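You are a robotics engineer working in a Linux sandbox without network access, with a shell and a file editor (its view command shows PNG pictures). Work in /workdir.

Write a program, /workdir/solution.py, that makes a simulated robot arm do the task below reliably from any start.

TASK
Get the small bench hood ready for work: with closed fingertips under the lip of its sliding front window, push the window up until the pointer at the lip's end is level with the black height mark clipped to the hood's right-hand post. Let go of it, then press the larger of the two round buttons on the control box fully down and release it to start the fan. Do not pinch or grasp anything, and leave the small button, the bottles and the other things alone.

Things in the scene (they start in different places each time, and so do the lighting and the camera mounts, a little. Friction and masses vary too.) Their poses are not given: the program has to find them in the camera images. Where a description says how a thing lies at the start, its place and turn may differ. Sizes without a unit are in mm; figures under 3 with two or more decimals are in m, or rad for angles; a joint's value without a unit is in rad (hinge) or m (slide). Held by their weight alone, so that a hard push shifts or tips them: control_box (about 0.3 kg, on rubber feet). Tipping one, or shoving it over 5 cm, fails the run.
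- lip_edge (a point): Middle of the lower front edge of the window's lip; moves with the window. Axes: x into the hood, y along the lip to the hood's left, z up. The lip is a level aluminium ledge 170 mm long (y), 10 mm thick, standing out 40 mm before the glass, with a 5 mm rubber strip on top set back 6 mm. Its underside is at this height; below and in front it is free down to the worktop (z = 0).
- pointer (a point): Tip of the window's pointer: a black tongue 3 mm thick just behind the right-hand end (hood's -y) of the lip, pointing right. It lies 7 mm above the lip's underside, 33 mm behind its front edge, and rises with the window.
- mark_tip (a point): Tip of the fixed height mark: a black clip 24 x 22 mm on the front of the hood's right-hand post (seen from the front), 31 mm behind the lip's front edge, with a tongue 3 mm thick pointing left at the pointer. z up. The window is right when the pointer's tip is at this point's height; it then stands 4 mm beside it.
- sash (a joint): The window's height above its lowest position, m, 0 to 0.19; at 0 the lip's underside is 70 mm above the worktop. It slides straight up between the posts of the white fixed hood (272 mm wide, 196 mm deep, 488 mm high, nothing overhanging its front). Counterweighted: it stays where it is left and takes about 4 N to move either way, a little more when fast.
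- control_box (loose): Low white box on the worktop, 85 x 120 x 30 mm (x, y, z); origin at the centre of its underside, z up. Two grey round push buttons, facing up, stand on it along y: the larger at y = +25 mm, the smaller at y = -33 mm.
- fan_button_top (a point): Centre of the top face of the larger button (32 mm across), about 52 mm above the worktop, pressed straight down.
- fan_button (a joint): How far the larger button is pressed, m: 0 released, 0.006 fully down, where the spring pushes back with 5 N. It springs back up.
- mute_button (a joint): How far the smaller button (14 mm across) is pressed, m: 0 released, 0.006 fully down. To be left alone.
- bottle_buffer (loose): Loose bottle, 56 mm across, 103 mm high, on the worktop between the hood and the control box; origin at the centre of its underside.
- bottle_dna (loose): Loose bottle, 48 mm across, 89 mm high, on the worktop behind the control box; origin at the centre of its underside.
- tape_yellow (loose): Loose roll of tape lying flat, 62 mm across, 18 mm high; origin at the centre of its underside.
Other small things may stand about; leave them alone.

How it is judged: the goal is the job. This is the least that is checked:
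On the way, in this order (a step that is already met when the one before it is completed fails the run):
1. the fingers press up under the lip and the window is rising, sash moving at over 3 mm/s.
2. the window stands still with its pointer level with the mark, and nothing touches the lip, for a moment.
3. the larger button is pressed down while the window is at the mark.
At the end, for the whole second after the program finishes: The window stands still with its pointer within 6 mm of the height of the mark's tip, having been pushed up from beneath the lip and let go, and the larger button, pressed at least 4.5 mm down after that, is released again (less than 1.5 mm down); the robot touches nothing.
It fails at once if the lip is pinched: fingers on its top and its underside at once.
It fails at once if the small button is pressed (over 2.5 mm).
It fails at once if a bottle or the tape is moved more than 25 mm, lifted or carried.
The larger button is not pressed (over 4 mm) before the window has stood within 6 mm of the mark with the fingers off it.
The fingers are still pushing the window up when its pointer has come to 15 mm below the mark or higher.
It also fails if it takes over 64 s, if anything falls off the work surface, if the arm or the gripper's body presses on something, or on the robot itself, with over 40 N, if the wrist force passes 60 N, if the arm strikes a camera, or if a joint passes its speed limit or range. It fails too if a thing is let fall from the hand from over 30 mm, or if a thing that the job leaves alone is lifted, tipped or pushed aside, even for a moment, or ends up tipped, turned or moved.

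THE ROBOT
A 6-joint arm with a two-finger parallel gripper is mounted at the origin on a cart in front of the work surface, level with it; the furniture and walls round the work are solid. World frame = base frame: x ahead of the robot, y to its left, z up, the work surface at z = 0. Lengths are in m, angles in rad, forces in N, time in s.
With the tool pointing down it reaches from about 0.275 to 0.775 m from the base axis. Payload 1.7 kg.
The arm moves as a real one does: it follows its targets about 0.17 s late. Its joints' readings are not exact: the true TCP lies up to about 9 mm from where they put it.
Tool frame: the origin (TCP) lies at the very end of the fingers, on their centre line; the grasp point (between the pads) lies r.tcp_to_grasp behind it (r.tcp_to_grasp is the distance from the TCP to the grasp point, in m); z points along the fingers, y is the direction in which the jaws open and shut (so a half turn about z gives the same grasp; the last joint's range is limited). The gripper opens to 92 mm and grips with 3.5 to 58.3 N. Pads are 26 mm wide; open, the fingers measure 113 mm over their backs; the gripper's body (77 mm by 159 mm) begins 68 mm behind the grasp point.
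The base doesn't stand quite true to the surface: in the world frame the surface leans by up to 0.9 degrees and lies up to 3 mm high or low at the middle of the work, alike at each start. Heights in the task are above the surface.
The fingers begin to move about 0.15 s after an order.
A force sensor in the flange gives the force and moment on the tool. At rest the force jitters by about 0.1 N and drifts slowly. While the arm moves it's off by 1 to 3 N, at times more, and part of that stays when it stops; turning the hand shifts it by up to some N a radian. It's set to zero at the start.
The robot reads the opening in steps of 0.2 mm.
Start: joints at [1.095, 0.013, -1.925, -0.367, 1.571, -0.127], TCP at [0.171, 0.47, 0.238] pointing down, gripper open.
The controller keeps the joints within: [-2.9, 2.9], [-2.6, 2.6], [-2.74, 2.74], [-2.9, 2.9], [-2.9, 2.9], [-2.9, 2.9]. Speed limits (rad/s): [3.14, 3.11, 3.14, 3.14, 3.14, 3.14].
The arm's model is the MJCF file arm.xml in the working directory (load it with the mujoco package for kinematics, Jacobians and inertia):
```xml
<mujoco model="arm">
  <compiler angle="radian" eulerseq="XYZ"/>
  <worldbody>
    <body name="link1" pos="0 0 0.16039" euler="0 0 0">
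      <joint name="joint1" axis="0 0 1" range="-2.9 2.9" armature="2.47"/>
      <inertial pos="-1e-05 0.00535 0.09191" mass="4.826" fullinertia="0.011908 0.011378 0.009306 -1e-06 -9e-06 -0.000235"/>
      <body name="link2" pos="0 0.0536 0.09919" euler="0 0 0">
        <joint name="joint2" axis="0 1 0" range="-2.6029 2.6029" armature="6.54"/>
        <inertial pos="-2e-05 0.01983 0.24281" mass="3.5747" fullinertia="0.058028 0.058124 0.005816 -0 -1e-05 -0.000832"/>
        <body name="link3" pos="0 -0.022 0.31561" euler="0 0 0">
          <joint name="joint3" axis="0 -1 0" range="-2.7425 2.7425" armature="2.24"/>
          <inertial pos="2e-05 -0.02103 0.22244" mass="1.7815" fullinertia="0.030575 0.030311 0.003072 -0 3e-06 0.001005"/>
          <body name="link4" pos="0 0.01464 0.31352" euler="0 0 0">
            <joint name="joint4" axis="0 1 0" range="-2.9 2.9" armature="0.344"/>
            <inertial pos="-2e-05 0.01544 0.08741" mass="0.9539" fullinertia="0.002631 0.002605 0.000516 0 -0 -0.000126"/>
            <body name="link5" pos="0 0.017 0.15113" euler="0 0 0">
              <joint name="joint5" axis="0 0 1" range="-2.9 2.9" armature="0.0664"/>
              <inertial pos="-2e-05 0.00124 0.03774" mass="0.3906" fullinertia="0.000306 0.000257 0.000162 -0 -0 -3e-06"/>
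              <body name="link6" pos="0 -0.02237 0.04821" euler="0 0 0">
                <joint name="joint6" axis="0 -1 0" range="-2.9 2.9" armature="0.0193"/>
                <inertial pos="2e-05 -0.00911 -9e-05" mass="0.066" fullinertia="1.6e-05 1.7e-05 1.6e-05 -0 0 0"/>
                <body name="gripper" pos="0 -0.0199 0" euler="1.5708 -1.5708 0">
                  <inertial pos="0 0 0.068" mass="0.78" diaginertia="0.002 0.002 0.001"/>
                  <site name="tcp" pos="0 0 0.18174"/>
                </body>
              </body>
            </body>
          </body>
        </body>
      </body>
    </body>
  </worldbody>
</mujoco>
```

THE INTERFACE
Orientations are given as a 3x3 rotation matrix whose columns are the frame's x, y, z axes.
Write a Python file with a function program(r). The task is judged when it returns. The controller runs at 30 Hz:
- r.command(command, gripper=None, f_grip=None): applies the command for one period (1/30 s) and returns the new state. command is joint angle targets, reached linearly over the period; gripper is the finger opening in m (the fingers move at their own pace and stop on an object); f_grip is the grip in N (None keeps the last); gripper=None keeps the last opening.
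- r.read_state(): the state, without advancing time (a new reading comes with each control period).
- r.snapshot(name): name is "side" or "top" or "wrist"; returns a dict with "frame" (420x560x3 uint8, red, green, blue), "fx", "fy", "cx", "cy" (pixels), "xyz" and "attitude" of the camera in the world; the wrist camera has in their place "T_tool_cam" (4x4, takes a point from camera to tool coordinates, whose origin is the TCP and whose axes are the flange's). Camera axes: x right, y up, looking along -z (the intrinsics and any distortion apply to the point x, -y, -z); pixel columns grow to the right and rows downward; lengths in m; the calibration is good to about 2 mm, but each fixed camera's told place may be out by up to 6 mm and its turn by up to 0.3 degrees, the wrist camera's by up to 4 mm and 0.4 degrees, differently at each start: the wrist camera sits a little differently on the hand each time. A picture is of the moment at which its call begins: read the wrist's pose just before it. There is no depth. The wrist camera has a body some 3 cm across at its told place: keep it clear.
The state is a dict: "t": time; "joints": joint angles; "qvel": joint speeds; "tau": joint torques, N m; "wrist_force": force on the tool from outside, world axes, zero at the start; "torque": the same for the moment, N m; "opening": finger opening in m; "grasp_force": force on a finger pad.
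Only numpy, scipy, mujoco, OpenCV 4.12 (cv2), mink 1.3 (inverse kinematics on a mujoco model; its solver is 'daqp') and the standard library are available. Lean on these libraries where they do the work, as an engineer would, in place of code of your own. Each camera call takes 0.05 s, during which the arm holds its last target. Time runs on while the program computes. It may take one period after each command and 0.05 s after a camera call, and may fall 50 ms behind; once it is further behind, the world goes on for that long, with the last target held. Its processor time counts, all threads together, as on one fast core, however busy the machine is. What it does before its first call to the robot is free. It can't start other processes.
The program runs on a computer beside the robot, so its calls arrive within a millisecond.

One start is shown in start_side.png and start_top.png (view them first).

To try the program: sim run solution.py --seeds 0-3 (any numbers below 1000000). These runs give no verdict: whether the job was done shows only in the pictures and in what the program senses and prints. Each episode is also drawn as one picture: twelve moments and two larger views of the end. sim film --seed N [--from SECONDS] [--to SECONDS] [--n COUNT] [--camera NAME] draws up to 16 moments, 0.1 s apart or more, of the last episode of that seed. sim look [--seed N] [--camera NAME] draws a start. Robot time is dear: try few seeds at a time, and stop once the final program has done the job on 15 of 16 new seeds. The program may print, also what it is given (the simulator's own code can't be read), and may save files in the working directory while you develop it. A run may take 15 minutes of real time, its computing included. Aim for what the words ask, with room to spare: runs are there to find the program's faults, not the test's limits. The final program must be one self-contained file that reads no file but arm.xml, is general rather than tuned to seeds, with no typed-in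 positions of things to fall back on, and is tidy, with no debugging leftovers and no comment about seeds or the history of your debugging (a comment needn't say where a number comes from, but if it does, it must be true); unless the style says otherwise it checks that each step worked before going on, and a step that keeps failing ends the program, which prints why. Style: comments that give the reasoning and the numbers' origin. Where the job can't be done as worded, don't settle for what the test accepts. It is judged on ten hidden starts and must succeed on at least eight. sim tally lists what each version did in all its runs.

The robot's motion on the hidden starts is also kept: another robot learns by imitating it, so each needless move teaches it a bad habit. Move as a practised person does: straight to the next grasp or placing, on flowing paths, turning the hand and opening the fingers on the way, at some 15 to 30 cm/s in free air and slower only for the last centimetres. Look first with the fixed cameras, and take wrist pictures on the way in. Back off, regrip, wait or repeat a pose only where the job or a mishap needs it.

View /workdir/start_side.png

View /workdir/start_top.png

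```bash
cd /workdir; ls -la; sim --help; sim run --help; sim look --help; sim film --help; nproc
```

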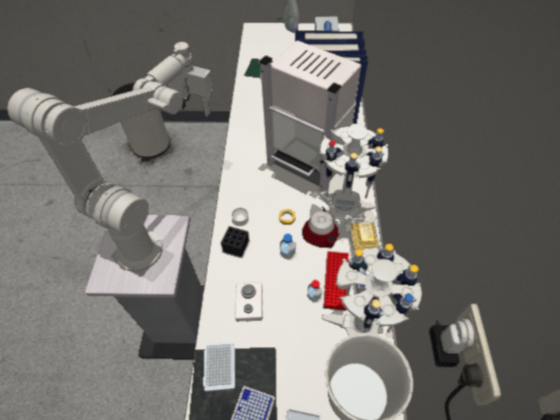

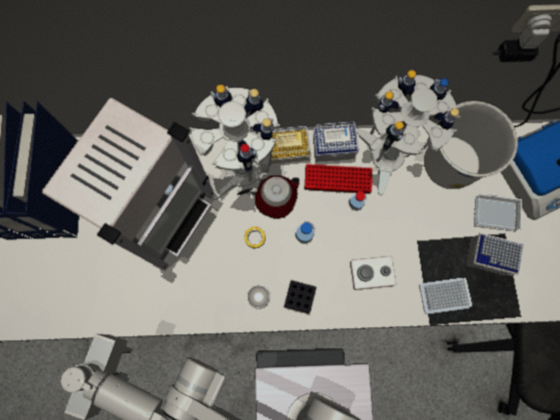

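```text
total 672
drwxr-xr-x  3 agent agent   4096 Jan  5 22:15 .
drwxr-xr-x 23 root  root    4096 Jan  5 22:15 ..
-rw-r--r--  1 agent agent   2080 Jan  1  1970 arm.xml
drwxr-xr-x  2 agent agent   4096 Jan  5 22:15 pics
-rw-r--r--  1 agent agent 312564 Jan  1  1970 start_side.png
-rw-r--r--  1 agent agent 352567 Jan  1  1970 start_top.png
usage: sim [-h] {run,look,film,tally} ...

positional arguments:
  {run,look,film,tally}

options:
  -h, --help            show this help message and exit
usage: sim run [-h] [--seeds SEEDS] [--film] program

positional arguments:
  program

options:
  -h, --help     show this help message and exit
  --seeds SEEDS
  --film
usage: sim look [-h] [--seed SEED] [--camera CAMERA]

options:
  -h, --help       show this help message and exit
  --seed SEED
  --camera CAMERA
usage: sim film [-h] [--seed SEED] [--from START] [--to STOP] [--n N]
                [--camera CAMERA]

options:
  -h, --help       show this help message and exit
  --seed SEED
  --from START
  --to STOP
  --n N
  --camera CAMERA
4
```

```bash
cd /workdir; mkdir -p data; cat > grab.py <<'E'
import pickle, numpy as np, time, os, glob
def program(r):
    d={n:r.snapshot(n) for n in ("side","top","wrist")}
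    d['state']=r.read_state()
    k=len(glob.glob('data/s*.pkl'))
    name='data/s_%d_%d.pkl'%(time.time()*1000,os.getpid())
    pickle.dump(d,open(name,'wb'))
    print(name, r.tcp_to_grasp, [a for a in dir(r) if not a.startswith('_')])
    for n in ("side","top","wrist"):
        print(n,{k:v for k,v in d[n].items() if k!='frame'})
    print(d['state'])
E
sim run grab.py --seeds 0-3; ls data pics; sim look --seed 1 --camera wrist
```

```text
seed 0: ran (1.45 s)
  peaks (forces smoothed over 0.04 s; joint_speed as a share of its limit): {'wrist_N': 0.01, 'joint_speed': 0.0}
  printed:
    data/s_1799187379819_892.pkl 0.0115 ['MotionError', 'command', 'read_state', 'snapshot', 'tcp_to_grasp']
    side {'fx': 405.98854909256517, 'fy': 405.98854909256517, 'cx': 286.0559461358563, 'cy': 208.67141482824465, 'xyz': array([ 0.519293  , -0.69316834,  1.21540099]), 'attitude': array([[ 0.99995556,  0.00925008,  0.00182008],
           [-0.00642997,  0.81037408, -0.58587755],
           [-0.00689436,  0.58583981,  0.81039754]])}
    top {'fx': 502.67305635135267, 'fy': 502.67305635135267, 'cx': 275.23676484574344, 'cy': 216.77954897735012, 'xyz': array([0.24698603, 0.0974182 , 1.43808358]), 'attitude': array([[-4.21516808e-03,  9.75139294e-01, -2.21552679e-01],
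           [-9.99989724e-01, -4.48015916e-03, -6.93534725e-04],
           [-1.66888423e-03,  2.21547479e-01,  9.75148158e-01]])}
    wrist {'fx': 376.82014314324283, 'fy': 376.82014314324283, 'cx': 274.8343831822805, 'cy': 215.9331103998443, 'T_tool_cam': array([[-2.53954250e-05,  9.66890807e-01,  2.55190452e-01,
             7.23812965e-02],
           [ 9.99999986e-01,  6.74288226e-05, -1.55965412e-04,
             2.56385048e-02],
           [-1.68008715e-04,  2.55190445e-01, -9.66890795e-01,
            -1.61243439e-01],
           [ 0.00000000e+00,  0.00000000e+00,  0.00000000e+00,
             1.00000000e+00]])}
    {'t': 0.15, 'joints': array([ 1.09521454,  0.01330338, -1.9260155 , -0.36718679,  1.57078226,
           -0.12680159]), 'qvel': array([-0.00110895, -0.00051342, -0.00080618,  0.0001298 , -0.00094588,
            0.00019783]), 'tau': array([  0.10203155, -18.23103004,  12.96235884,  -3.14140918,
             0.0600643 ,   0.05017505]), 'wrist_force': array([-0.01949925,  0.11265138, -0.08342074]), 'torque': array([-6.56378338e-05,  4.89331337e-03, -5.64223125e-03]), 'grasp_force': 0.0, 'opening': 0.09196}
seed 1: ran (1.45 s)
  peaks (forces smoothed over 0.04 s; joint_speed as a share of its limit): {'wrist_N': 0.01, 'joint_speed': 0.0}
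  printed:
    data/s_1799187379751_895.pkl 0.0115 ['MotionError', 'command', 'read_state', 'snapshot', 'tcp_to_grasp']
    side {'fx': 405.98854909256517, 'fy': 405.98854909256517, 'cx': 286.0559461358563, 'cy': 208.67141482824465, 'xyz': array([ 0.53668918, -0.68823971,  1.2387568 ]), 'attitude': array([[ 0.99969238, -0.02105113,  0.01311467],
           [ 0.02477968,  0.8252534 , -0.56421874],
           [ 0.00105452,  0.56437015,  0.82552118]])}
    top {'fx': 502.67305635135267, 'fy': 502.67305635135267, 'cx': 275.23676484574344, 'cy': 216.77954897735012, 'xyz': array([0.24679823, 0.08673978, 1.43356928]), 'attitude': array([[-1.89892391e-02,  9.80092563e-01, -1.97630912e-01],
           [-9.99819650e-01, -1.85600960e-02,  4.02367387e-03],
           [ 2.75524122e-04,  1.97671676e-01,  9.80268245e-01]])}
    wrist {'fx': 376.82014314324283, 'fy': 376.82014314324283, 'cx': 274.8343831822805, 'cy': 215.9331103998443, 'T_tool_cam': array([[-2.53954250e-05,  9.66890807e-01,  2.55190452e-01,
             7.23814759e-02],
           [ 9.99999986e-01,  6.74288226e-05, -1.55965412e-04,
             2.56365342e-02],
           [-1.68008715e-04,  2.55190445e-01, -9.66890795e-01,
            -1.61240689e-01],
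           [ 0.00000000e+00,  0.00000000e+00,  0.00000000e+00,
             1.00000000e+00]])}
    {'t': 0.15, 'joints': array([ 1.09518498,  0.01327582, -1.92601022, -0.36720202,  1.57079236,
           -0.12679032]), 'qvel': array([-0.00046462,  0.00012138,  0.00076334, -0.00208578, -0.00084312,
            0.00039128]), 'tau': array([  0.15635636, -18.15140323,  13.04121419,  -3.1206252 ,
             0.04203194,  -0.05088418]), 'wrist_force': array([ 0.09923755, -0.01088699,  0.00159761]), 'torque': array([-0.00114401, -0.00382848,  0.00792586]), 'grasp_force': 0.0, 'opening': 0.09196}
seed 2: ran (1.45 s)
  peaks (forces smoothed over 0.04 s; joint_speed as a share of its limit): {'wrist_N': 0.01, 'joint_speed': 0.0}
  printed:
    data/s_1799187380767_893.pkl 0.0115 ['MotionError', 'command', 'read_state', 'snapshot', 'tcp_to_grasp']
    side {'fx': 405.98854909256517, 'fy': 405.98854909256517, 'cx': 286.0559461358563, 'cy': 208.67141482824465, 'xyz': array([ 0.54180743, -0.69327911,  1.23387099]), 'attitude': array([[ 9.99997375e-01, -1.72139317e-03,  1.51230960e-03],
           [ 2.28367949e-03,  8.02693504e-01, -5.96387393e-01],
           [-1.87303910e-04,  5.96389281e-01,  8.02695328e-01]])}
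    top {'fx': 502.67305635135267, 'fy': 502.67305635135267, 'cx': 275.23676484574344, 'cy': 216.77954897735012, 'xyz': array([0.23283986, 0.07913729, 1.46230711]), 'attitude': array([[-0.02447345,  0.97598784, -0.2164458 ],
           [-0.99964122, -0.02624903, -0.00533187],
           [-0.01088534,  0.21623766,  0.97628008]])}
    wrist {'fx': 376.82014314324283, 'fy': 376.82014314324283, 'cx': 274.8343831822805, 'cy': 215.9331103998443, 'T_tool_cam': array([[-2.53954250e-05,  9.66890807e-01,  2.55190452e-01,
             7.23842582e-02],
           [ 9.99999986e-01,  6.74288226e-05, -1.55965412e-04,
             2.56300999e-02],
           [-1.68008715e-04,  2.55190445e-01, -9.66890795e-01,
            -1.61235541e-01],
           [ 0.00000000e+00,  0.00000000e+00,  0.00000000e+00,
             1.00000000e+00]])}
    {'t': 0.15, 'joints': array([ 1.09521839,  0.0132844 , -1.92599354, -0.36721843,  1.57080445,
           -0.12680636]), 'qvel': array([ 0.00320373,  0.00026825, -0.00177787,  0.00132545,  0.00051256,
            0.00109137]), 'tau': array([ 2.54794173e-02, -1.81608600e+01,  1.28843529e+01, -3.13849553e+00,
            4.66806287e-02,  4.26212907e-04]), 'wrist_force': array([-0.07251274,  0.02433213,  0.04172805]), 'torque': array([-0.00199614, -0.00937295,  0.00451185]), 'grasp_force': 0.0, 'opening': 0.09196}
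seed 3: ran (1.45 s)
  peaks (forces smoothed over 0.04 s; joint_speed as a share of its limit): {'wrist_N': 0.01, 'joint_speed': 0.0}
  printed:
    data/s_1799187379872_891.pkl 0.0115 ['MotionError', 'command', 'read_state', 'snapshot', 'tcp_to_grasp']
    side {'fx': 405.98854909256517, 'fy': 405.98854909256517, 'cx': 286.0559461358563, 'cy': 208.67141482824465, 'xyz': array([ 0.51878721, -0.69572664,  1.2303767 ]), 'attitude': array([[ 0.99957872, -0.02655602, -0.0117114 ],
           [ 0.01466654,  0.81036845, -0.58573703],
           [ 0.0250454 ,  0.58531851,  0.81041654]])}
    top {'fx': 502.67305635135267, 'fy': 502.67305635135267, 'cx': 275.23676484574344, 'cy': 216.77954897735012, 'xyz': array([0.24813033, 0.07872476, 1.45734497]), 'attitude': array([[-0.01220875,  0.9788053 , -0.20442879],
           [-0.99989257, -0.013609  , -0.00544504],
           [-0.00811171,  0.20434035,  0.97886629]])}
    wrist {'fx': 376.82014314324283, 'fy': 376.82014314324283, 'cx': 274.8343831822805, 'cy': 215.9331103998443, 'T_tool_cam': array([[-2.53954250e-05,  9.66890807e-01,  2.55190452e-01,
             7.23828891e-02],
           [ 9.99999986e-01,  6.74288226e-05, -1.55965412e-04,
             2.56358323e-02],
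           [-1.68008715e-04,  2.55190445e-01, -9.66890795e-01,
            -1.61242002e-01],
           [ 0.00000000e+00,  0.00000000e+00,  0.00000000e+00,
             1.00000000e+00]])}
    {'t': 0.15, 'joints': array([ 1.09522286,  0.01333953, -1.92600461, -0.36722382,  1.57079558,
           -0.12682699]), 'qvel': array([-0.00055879, -0.00078402, -0.00062038, -0.00042266,  0.00035713,
            0.00116787]), 'tau': array([ 1.74478054e-01, -1.81281670e+01,  1.30510070e+01, -3.13655476e+00,
            2.70552960e-03,  6.56739812e-03]), 'wrist_force': array([ 0.02746034, -0.0488512 , -0.13038947]), 'torque': array([-5.22523420e-04,  3.75217741e-05, -7.41792551e-03]), 'grasp_force': 0.0, 'opening': 0.09196}
4 run
data:
s_1799187379751_895.pkl
s_1799187379819_892.pkl
s_1799187379872_891.pkl
s_1799187380767_893.pkl

pics:
picture: /workdir/pics/look_1.png
```

```bash
cd /workdir; mv data/*_892.pkl data/s0.pkl; mv data/*_895.pkl data/s1.pkl; mv data/*_893.pkl data/s2.pkl; mv data/*_891.pkl data/s3.pkl
cat > v.py <<'E'
import pickle,cv2,numpy as np
rows=[]
for s in range(4):
    d=pickle.load(open(f'data/s{s}.pkl','rb'))
    rows.append(np.hstack([d[n]['frame'] for n in ('side','top','wrist')]))
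cv2.imwrite('pics/a.png',np.vstack(rows)[...,::-1])
rows=[]
for s in range(4):
    d=pickle.load(open(f'data/s{s}.pkl','rb'))
    rows.append(np.vstack([cv2.resize(c,None,fx=2.5,fy=2.5,interpolation=cv2.INTER_CUBIC) for c in (d['side']['frame'][20:240,210:410],d['top']['frame'][80:300,30:230])]))
cv2.imwrite('pics/b.png',np.hstack(rows)[...,::-1])
E
python3 v.py; python3 -c "
import cv2;print(cv2.imread('pics/look_1.png').shape)"; sim tally
```

View /workdir/pics/a.png

View /workdir/pics/b.png

```text
(420, 560, 3)
version 1, grab.py: 4 runs, on seeds 0-3; peak wrist force 0 N, highest fall 0 mm, largest shift of a thing to be left alone 0 mm
The program as it stands hasn't run.
```

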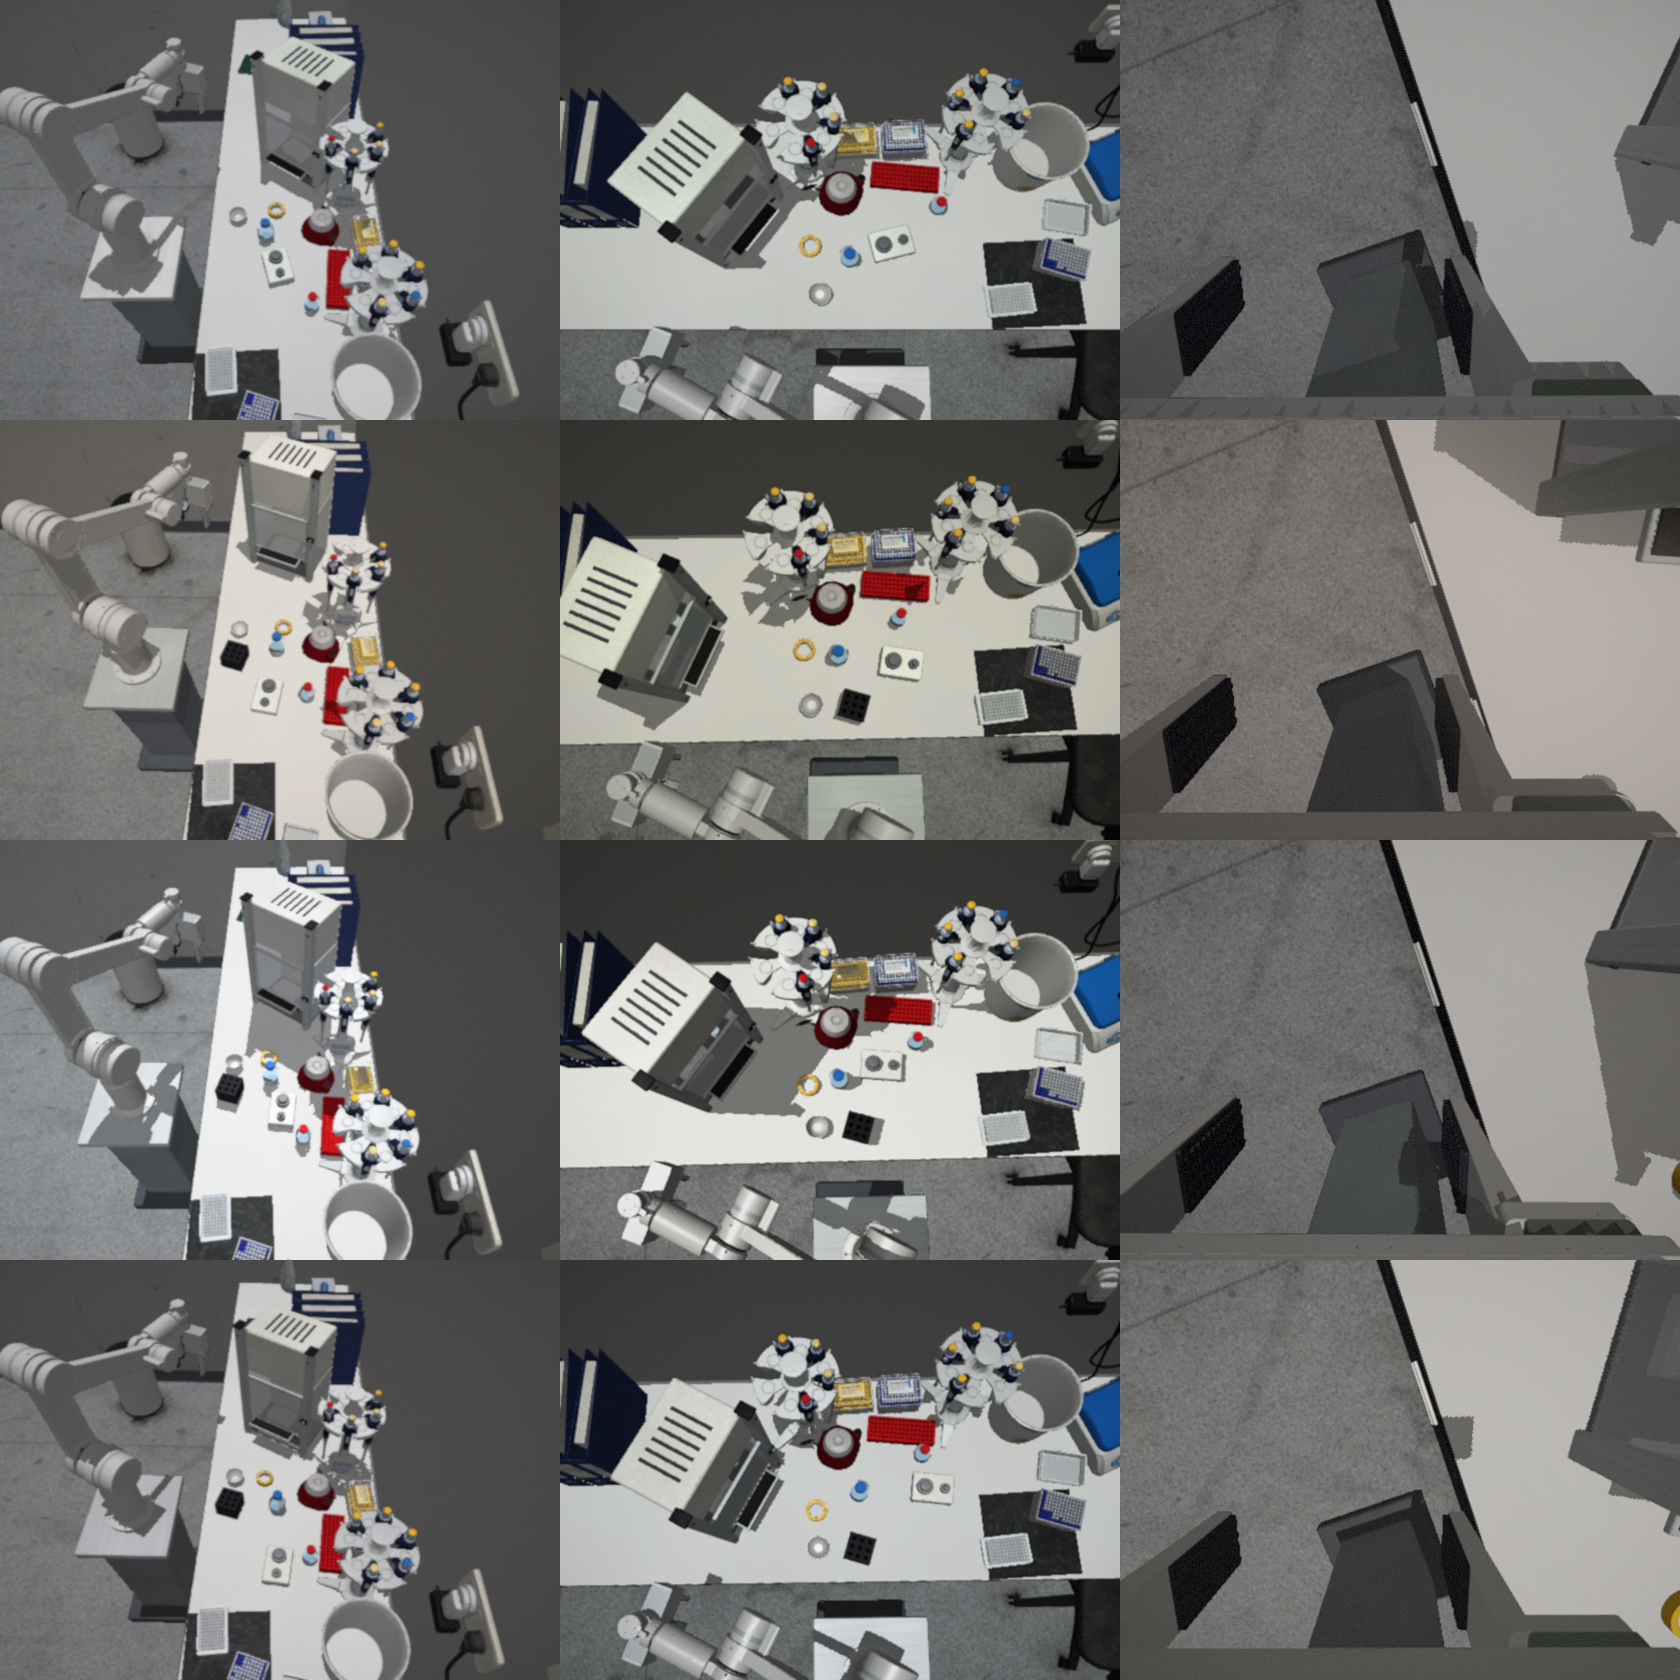

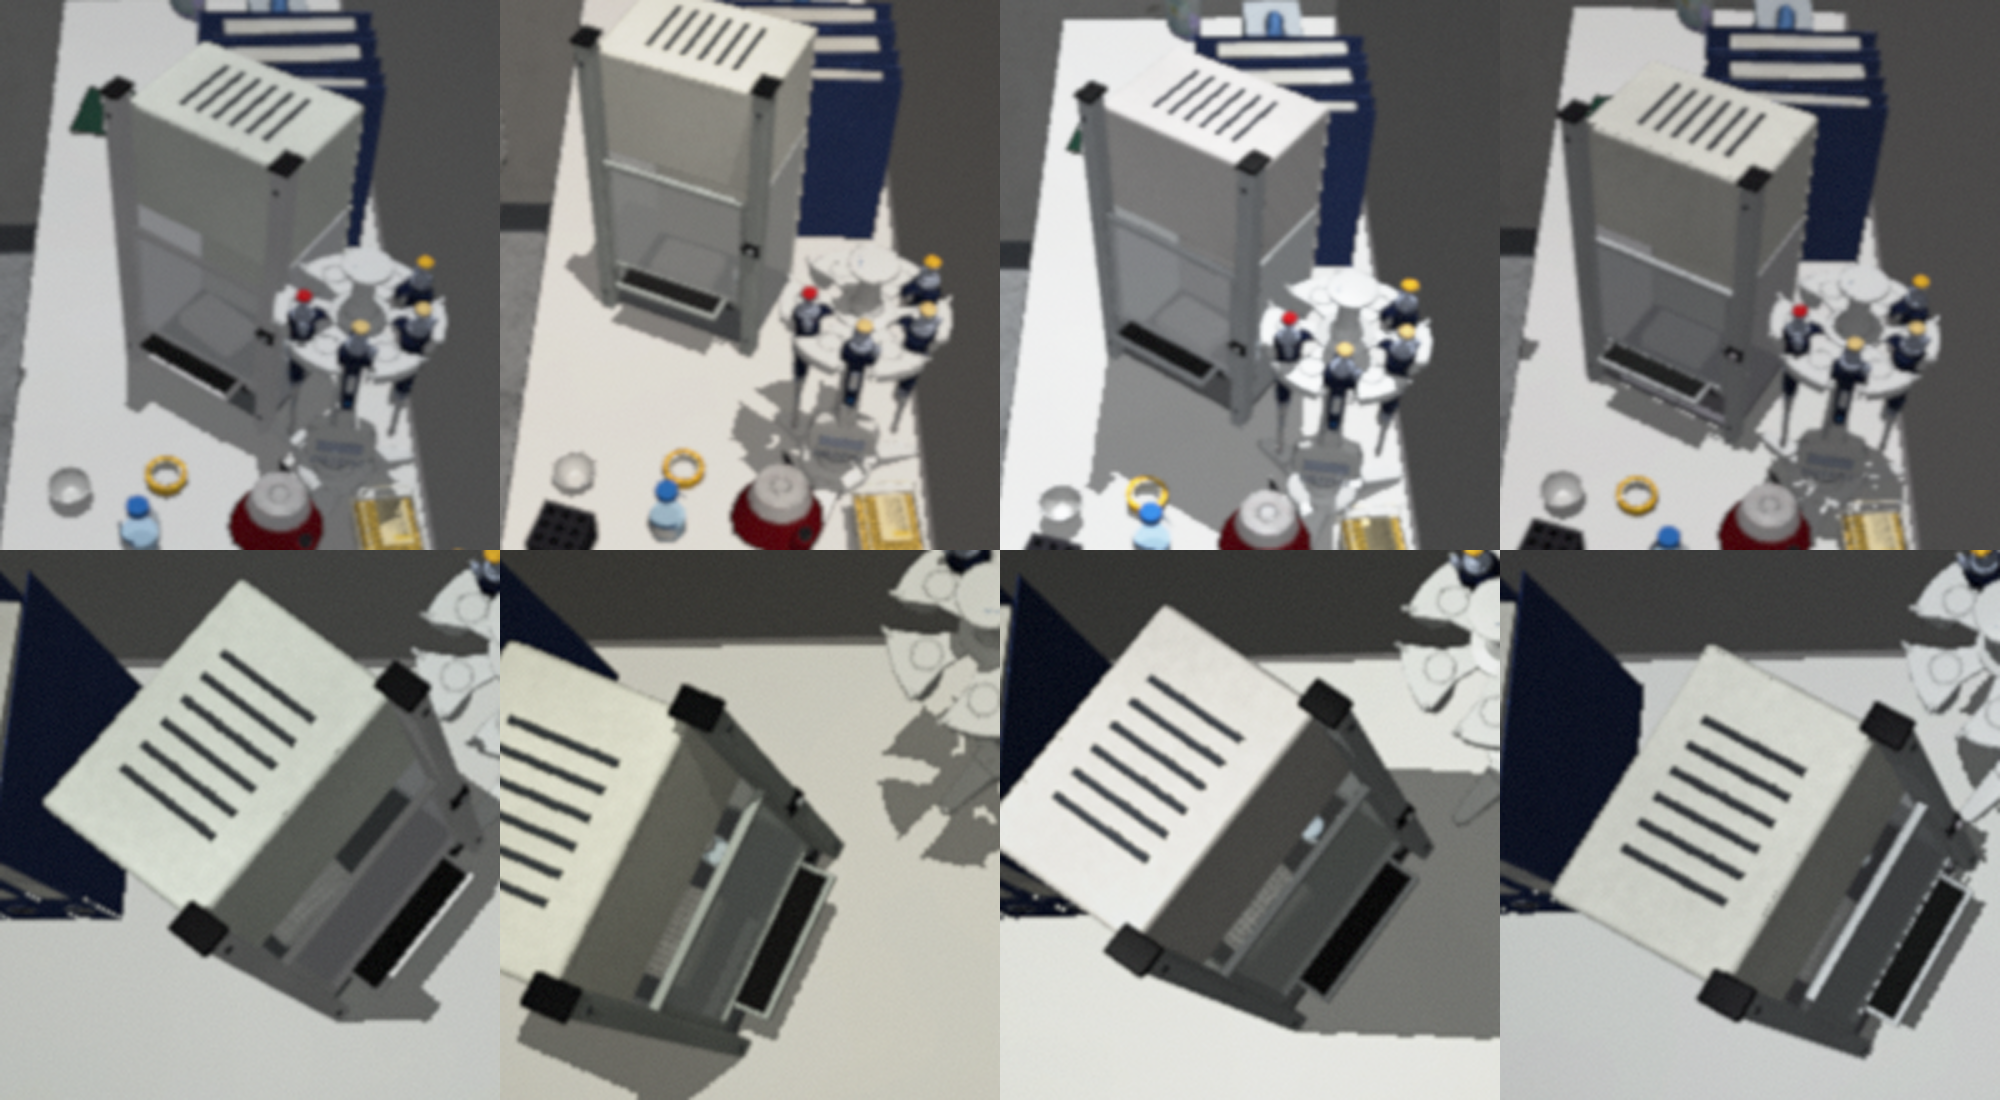

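```bash
cd /workdir; cat > grab.py <<'E'
import pickle, time, os
def program(r):
    d={n:r.snapshot(n) for n in ("side","top","wrist")}
    d['state']=r.read_state()
    name='data/t_%d_%d.pkl'%(time.time()*1000,os.getpid())
    pickle.dump(d,open(name,'wb'))
    print('SAVED',name)
E
cat > ren.py <<'E'
import sys,re,os
pre=sys.argv[1]
for l in sys.stdin:
    m=re.match(r'seed (\d+)',l)
    if m: s=m.group(1)
    if 'SAVED' in l: os.rename(l.split()[-1],f'data/{pre}{s}.pkl')
    else: print(l,end='')
E
sim run grab.py --seeds 4-15 | python3 ren.py s >/dev/null
cat > v.py <<'E'
import pickle,cv2,numpy as np
D=[pickle.load(open(f'data/s{s}.pkl','rb')) for s in range(4,16)]
cv2.imwrite('pics/a.png',np.vstack([np.hstack([d['top']['frame'][50:350] for d in D[i:i+3]]) for i in range(0,12,3)])[...,::-1])
cv2.imwrite('pics/b.png',np.vstack([np.hstack([d['side']['frame'][:,160:450] for d in D[i:i+6]]) for i in range(0,12,6)])[...,::-1])
E
python3 v.py
```

View /workdir/pics/a.png

View /workdir/pics/b.png

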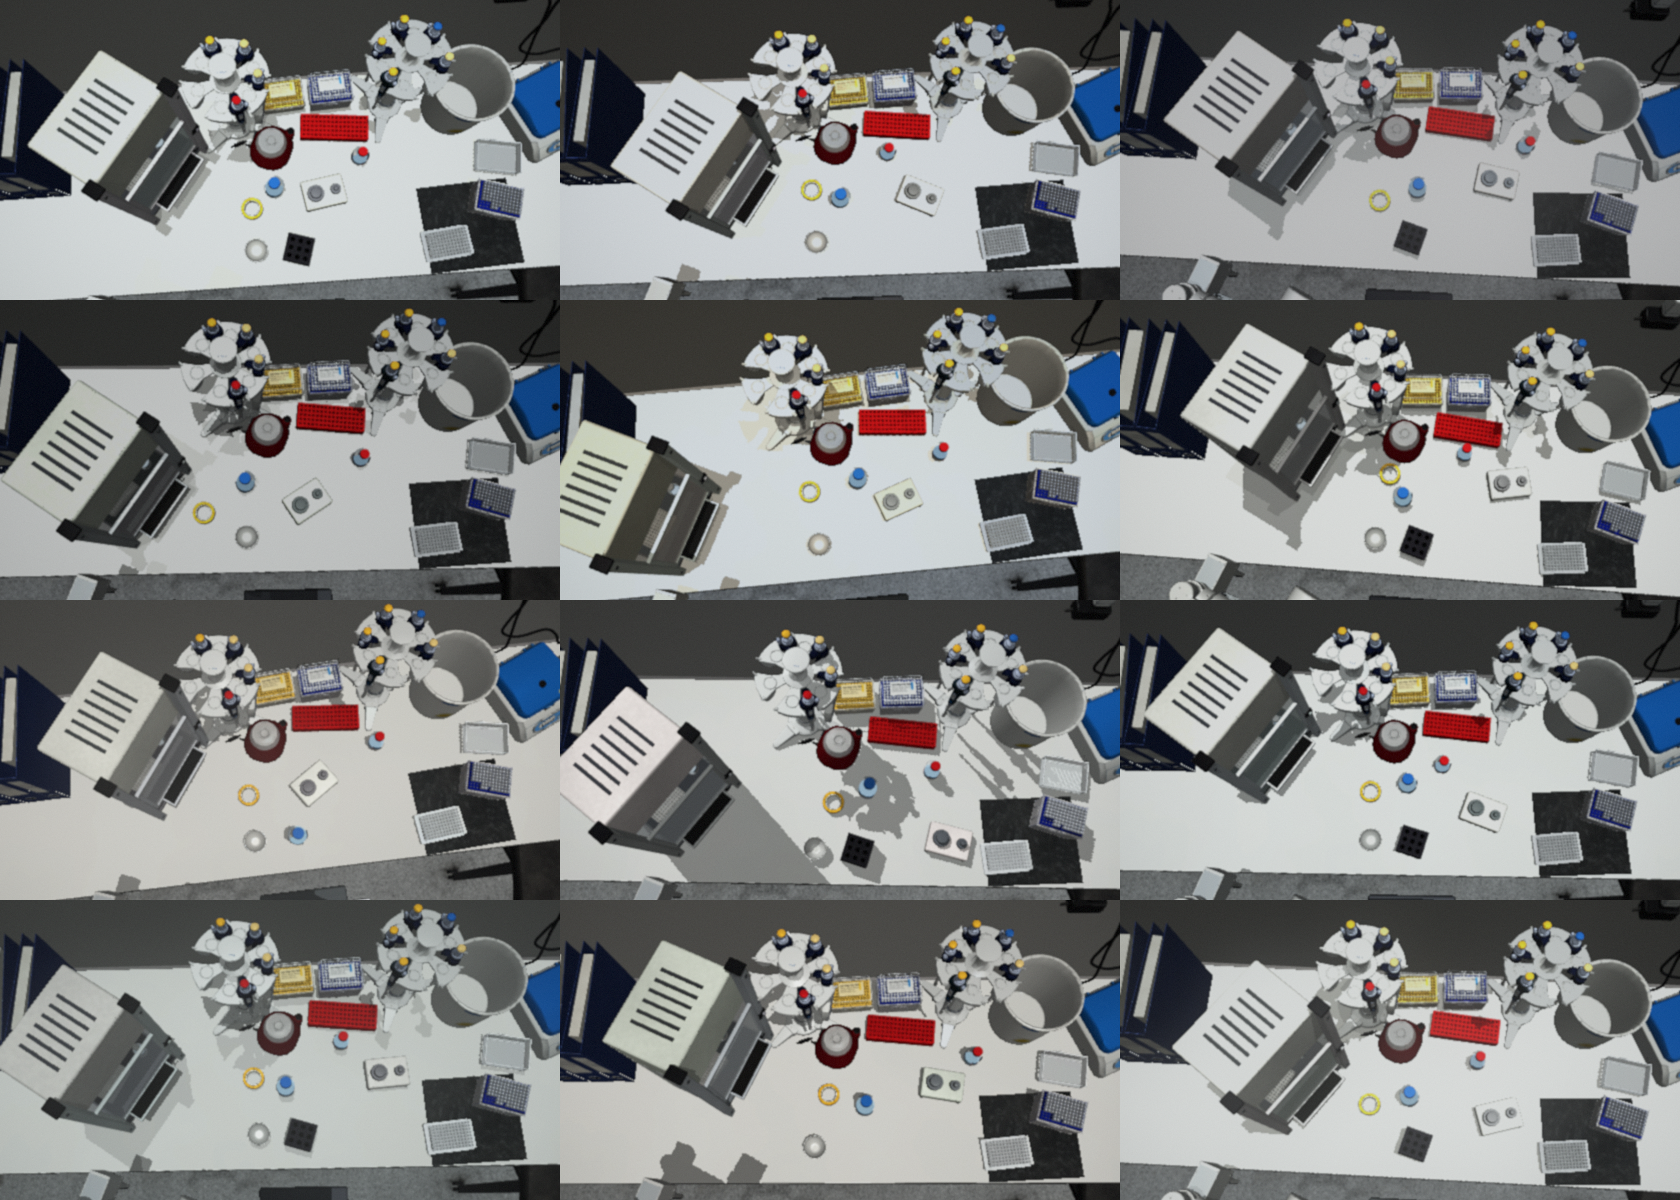

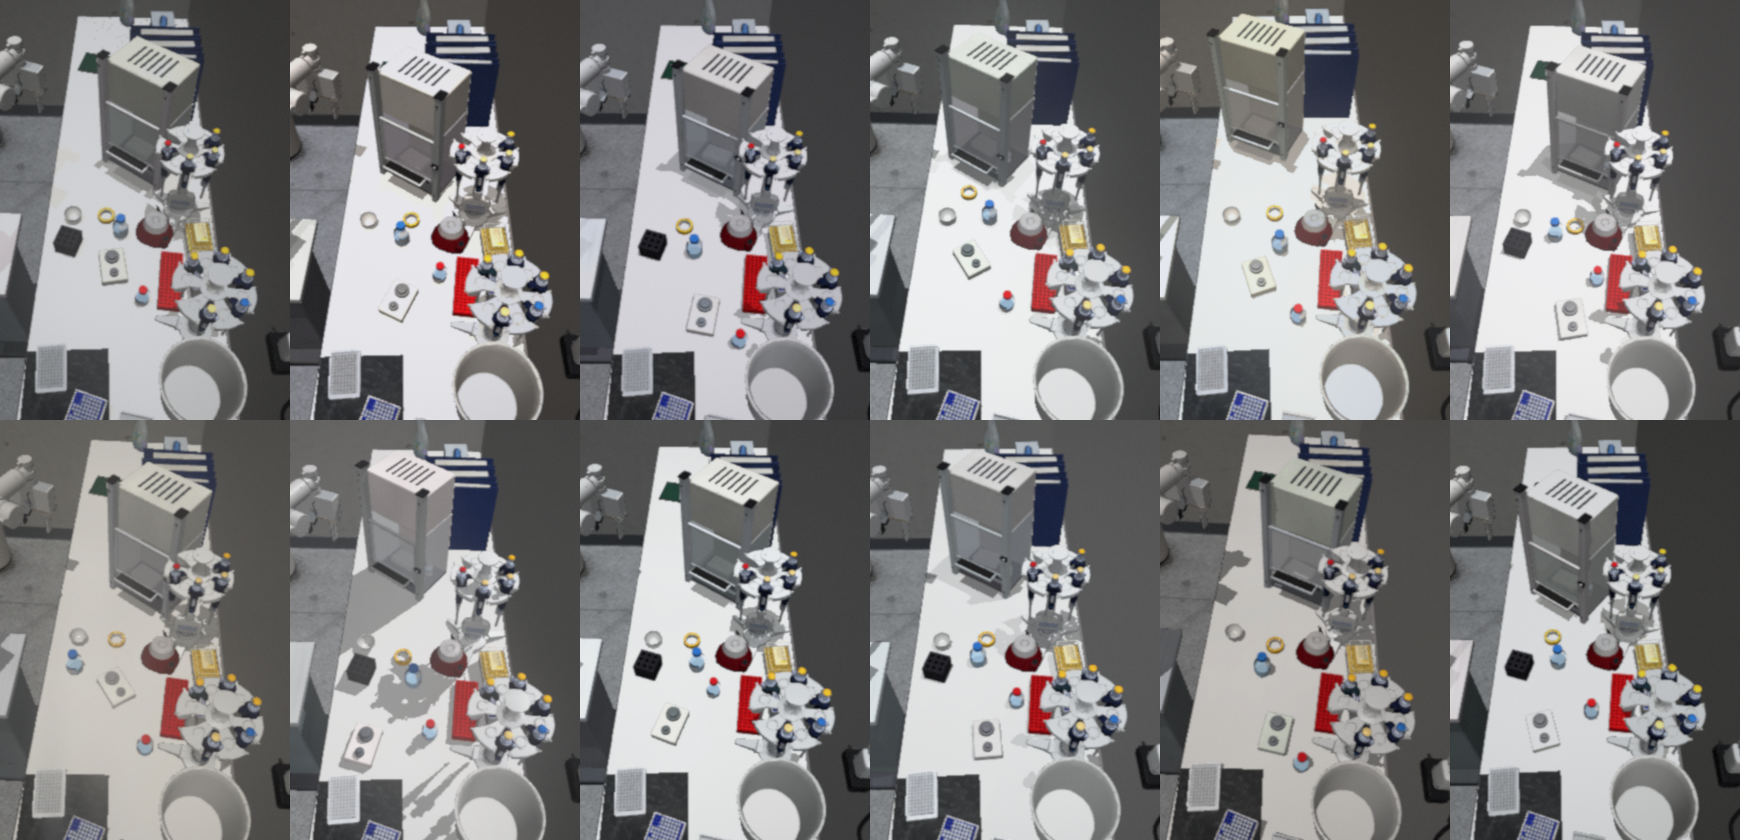

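```bash
cd /workdir; cat > lib.py <<'E'
import pickle,cv2,numpy as np
def load(s,p='s'): return pickle.load(open(f'data/{p}{s}.pkl','rb'))
def proj(c,P):
    q=(np.asarray(P)-c['xyz'])@c['attitude']
    return np.stack([c['cx']+c['fx']*q[...,0]/-q[...,2],c['cy']+c['fy']*q[...,1]/q[...,2]],-1)
def ray(c,uv):
    return c['attitude']@np.array([(uv[0]-c['cx'])/c['fx'],-(uv[1]-c['cy'])/c['fy'],-1])
def onz(c,uv,z):
    d=ray(c,uv);return c['xyz']+d*(z-c['xyz'][2])/d[2]
def tri(cs,uvs):
    A=0;b=0
    for c,uv in zip(cs,uvs):
        d=ray(c,uv);d/=np.linalg.norm(d);M=np.eye(3)-np.outer(d,d);A=A+M;b=b+M@c['xyz']
    return np.linalg.solve(A,b)
def rect(c,o,ex,ey,us,vs):
    P=np.asarray(o)+us[None,:,None]*np.asarray(ex)+vs[:,None,None]*np.asarray(ey)
    m=proj(c,P).astype(np.float32)
    return cv2.remap(c['frame'],m,None,cv2.INTER_CUBIC)
E
cat > v.py <<'E'
from lib import *
# picks from the enlarged crops
pk={0:[((118,89),(199,929)),((286,164),(403,686)),((192,364),(412,922)),((265,336),(459,799))],
1:[((86,38),(51,997)),((266,88),(197,708)),((172,288),(282,940)),((250,250),(295,803))],
2:[((92,93),(134,950)),((253,162),(325,703)),((166,350),(357,930)),((238,348),(405,817))],
3:[((76,112),(226,995)),((253,180),(388,726)),((157,370),(417,948)),((233,353),(453,828))]}
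out=[]
for s,v in pk.items():
    d=load(s);P=[]
    for a,b in v:
        a=(np.array(a)+.5)/2.5-.5+[210,20]; b=(np.array(b)-[0,550]+.5)/2.5-.5+[30,80]
        P.append(tri([d['side'],d['top']],[a,b]))
    P=np.array(P);o=(P[0]+P[1])/2;ey=P[0]-P[1];ey[2]=0;ey/=np.linalg.norm(ey);ex=np.cross(ey,[0,0,1])
    o[2]=0
    print(s,o.round(3),np.degrees(np.arctan2(ex[1],ex[0])),((P-o)@np.array([ex,ey,[0,0,1]]).T*1000).round().tolist())
    out.append(np.vstack([rect(d[n],o+[0,0,.488],-ey,-ex,np.arange(-.16,.16,.0007),np.arange(-.22,.06,.0007)) for n in('top','side')]+[rect(d[n],o+[0,0,P[2,2]],-ey,-ex,np.arange(-.16,.16,.0007),np.arange(-.06,.08,.0007)) for n in('top','side')]))
cv2.imwrite('pics/a.png',np.hstack(out)[...,::-1])
out=[rect(load(s)['top'],[0,0,.05],[0,-1,0],[-1,0,0],np.arange(-.1,.45,.0012),np.arange(-.62,-.25,.0012)) for s in range(16)]
cv2.imwrite('pics/b.png',np.vstack([np.hstack(out[i:i+4]) for i in range(0,16,4)])[...,::-1])
d=load(0)
print('red pipette',tri([d['side'],d['top']],[(330,145),(812-560,143)]))
print('vortex',tri([d['side'],d['top']],[(321,217),(844-560,186)]))
print('beaker',tri([d['side'],d['top']],[(237,216),(821-560,293)]))
E
python3 v.py
```

View /workdir/pics/a.png

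View /workdir/pics/b.png

```text
0 [0.533 0.343 0.   ] 52.354873249390415 [[-0.0, 125.0, 483.0], [-0.0, -125.0, 487.0], [-26.0, -5.0, 90.0], [-17.0, -123.0, 218.0]]
1 [0.486 0.468 0.   ] 66.26737159761714 [[0.0, 127.0, 467.0], [-0.0, -127.0, 468.0], [-27.0, -2.0, 91.0], [-18.0, -126.0, 213.0]]
2 [0.513 0.392 0.   ] 53.55213153037937 [[0.0, 125.0, 484.0], [0.0, -125.0, 490.0], [-26.0, -2.0, 112.0], [-15.0, -125.0, 185.0]]
3 [0.487 0.33  0.   ] 60.31329810399619 [[-0.0, 125.0, 474.0], [-0.0, -125.0, 478.0], [-27.0, -5.0, 101.0], [-18.0, -124.0, 199.0]]
red pipette [0.65292085 0.14807534 0.37013425]
vortex [0.63426949 0.07341257 0.10719931]
beaker [0.34574746 0.1374569  0.02700466]
```

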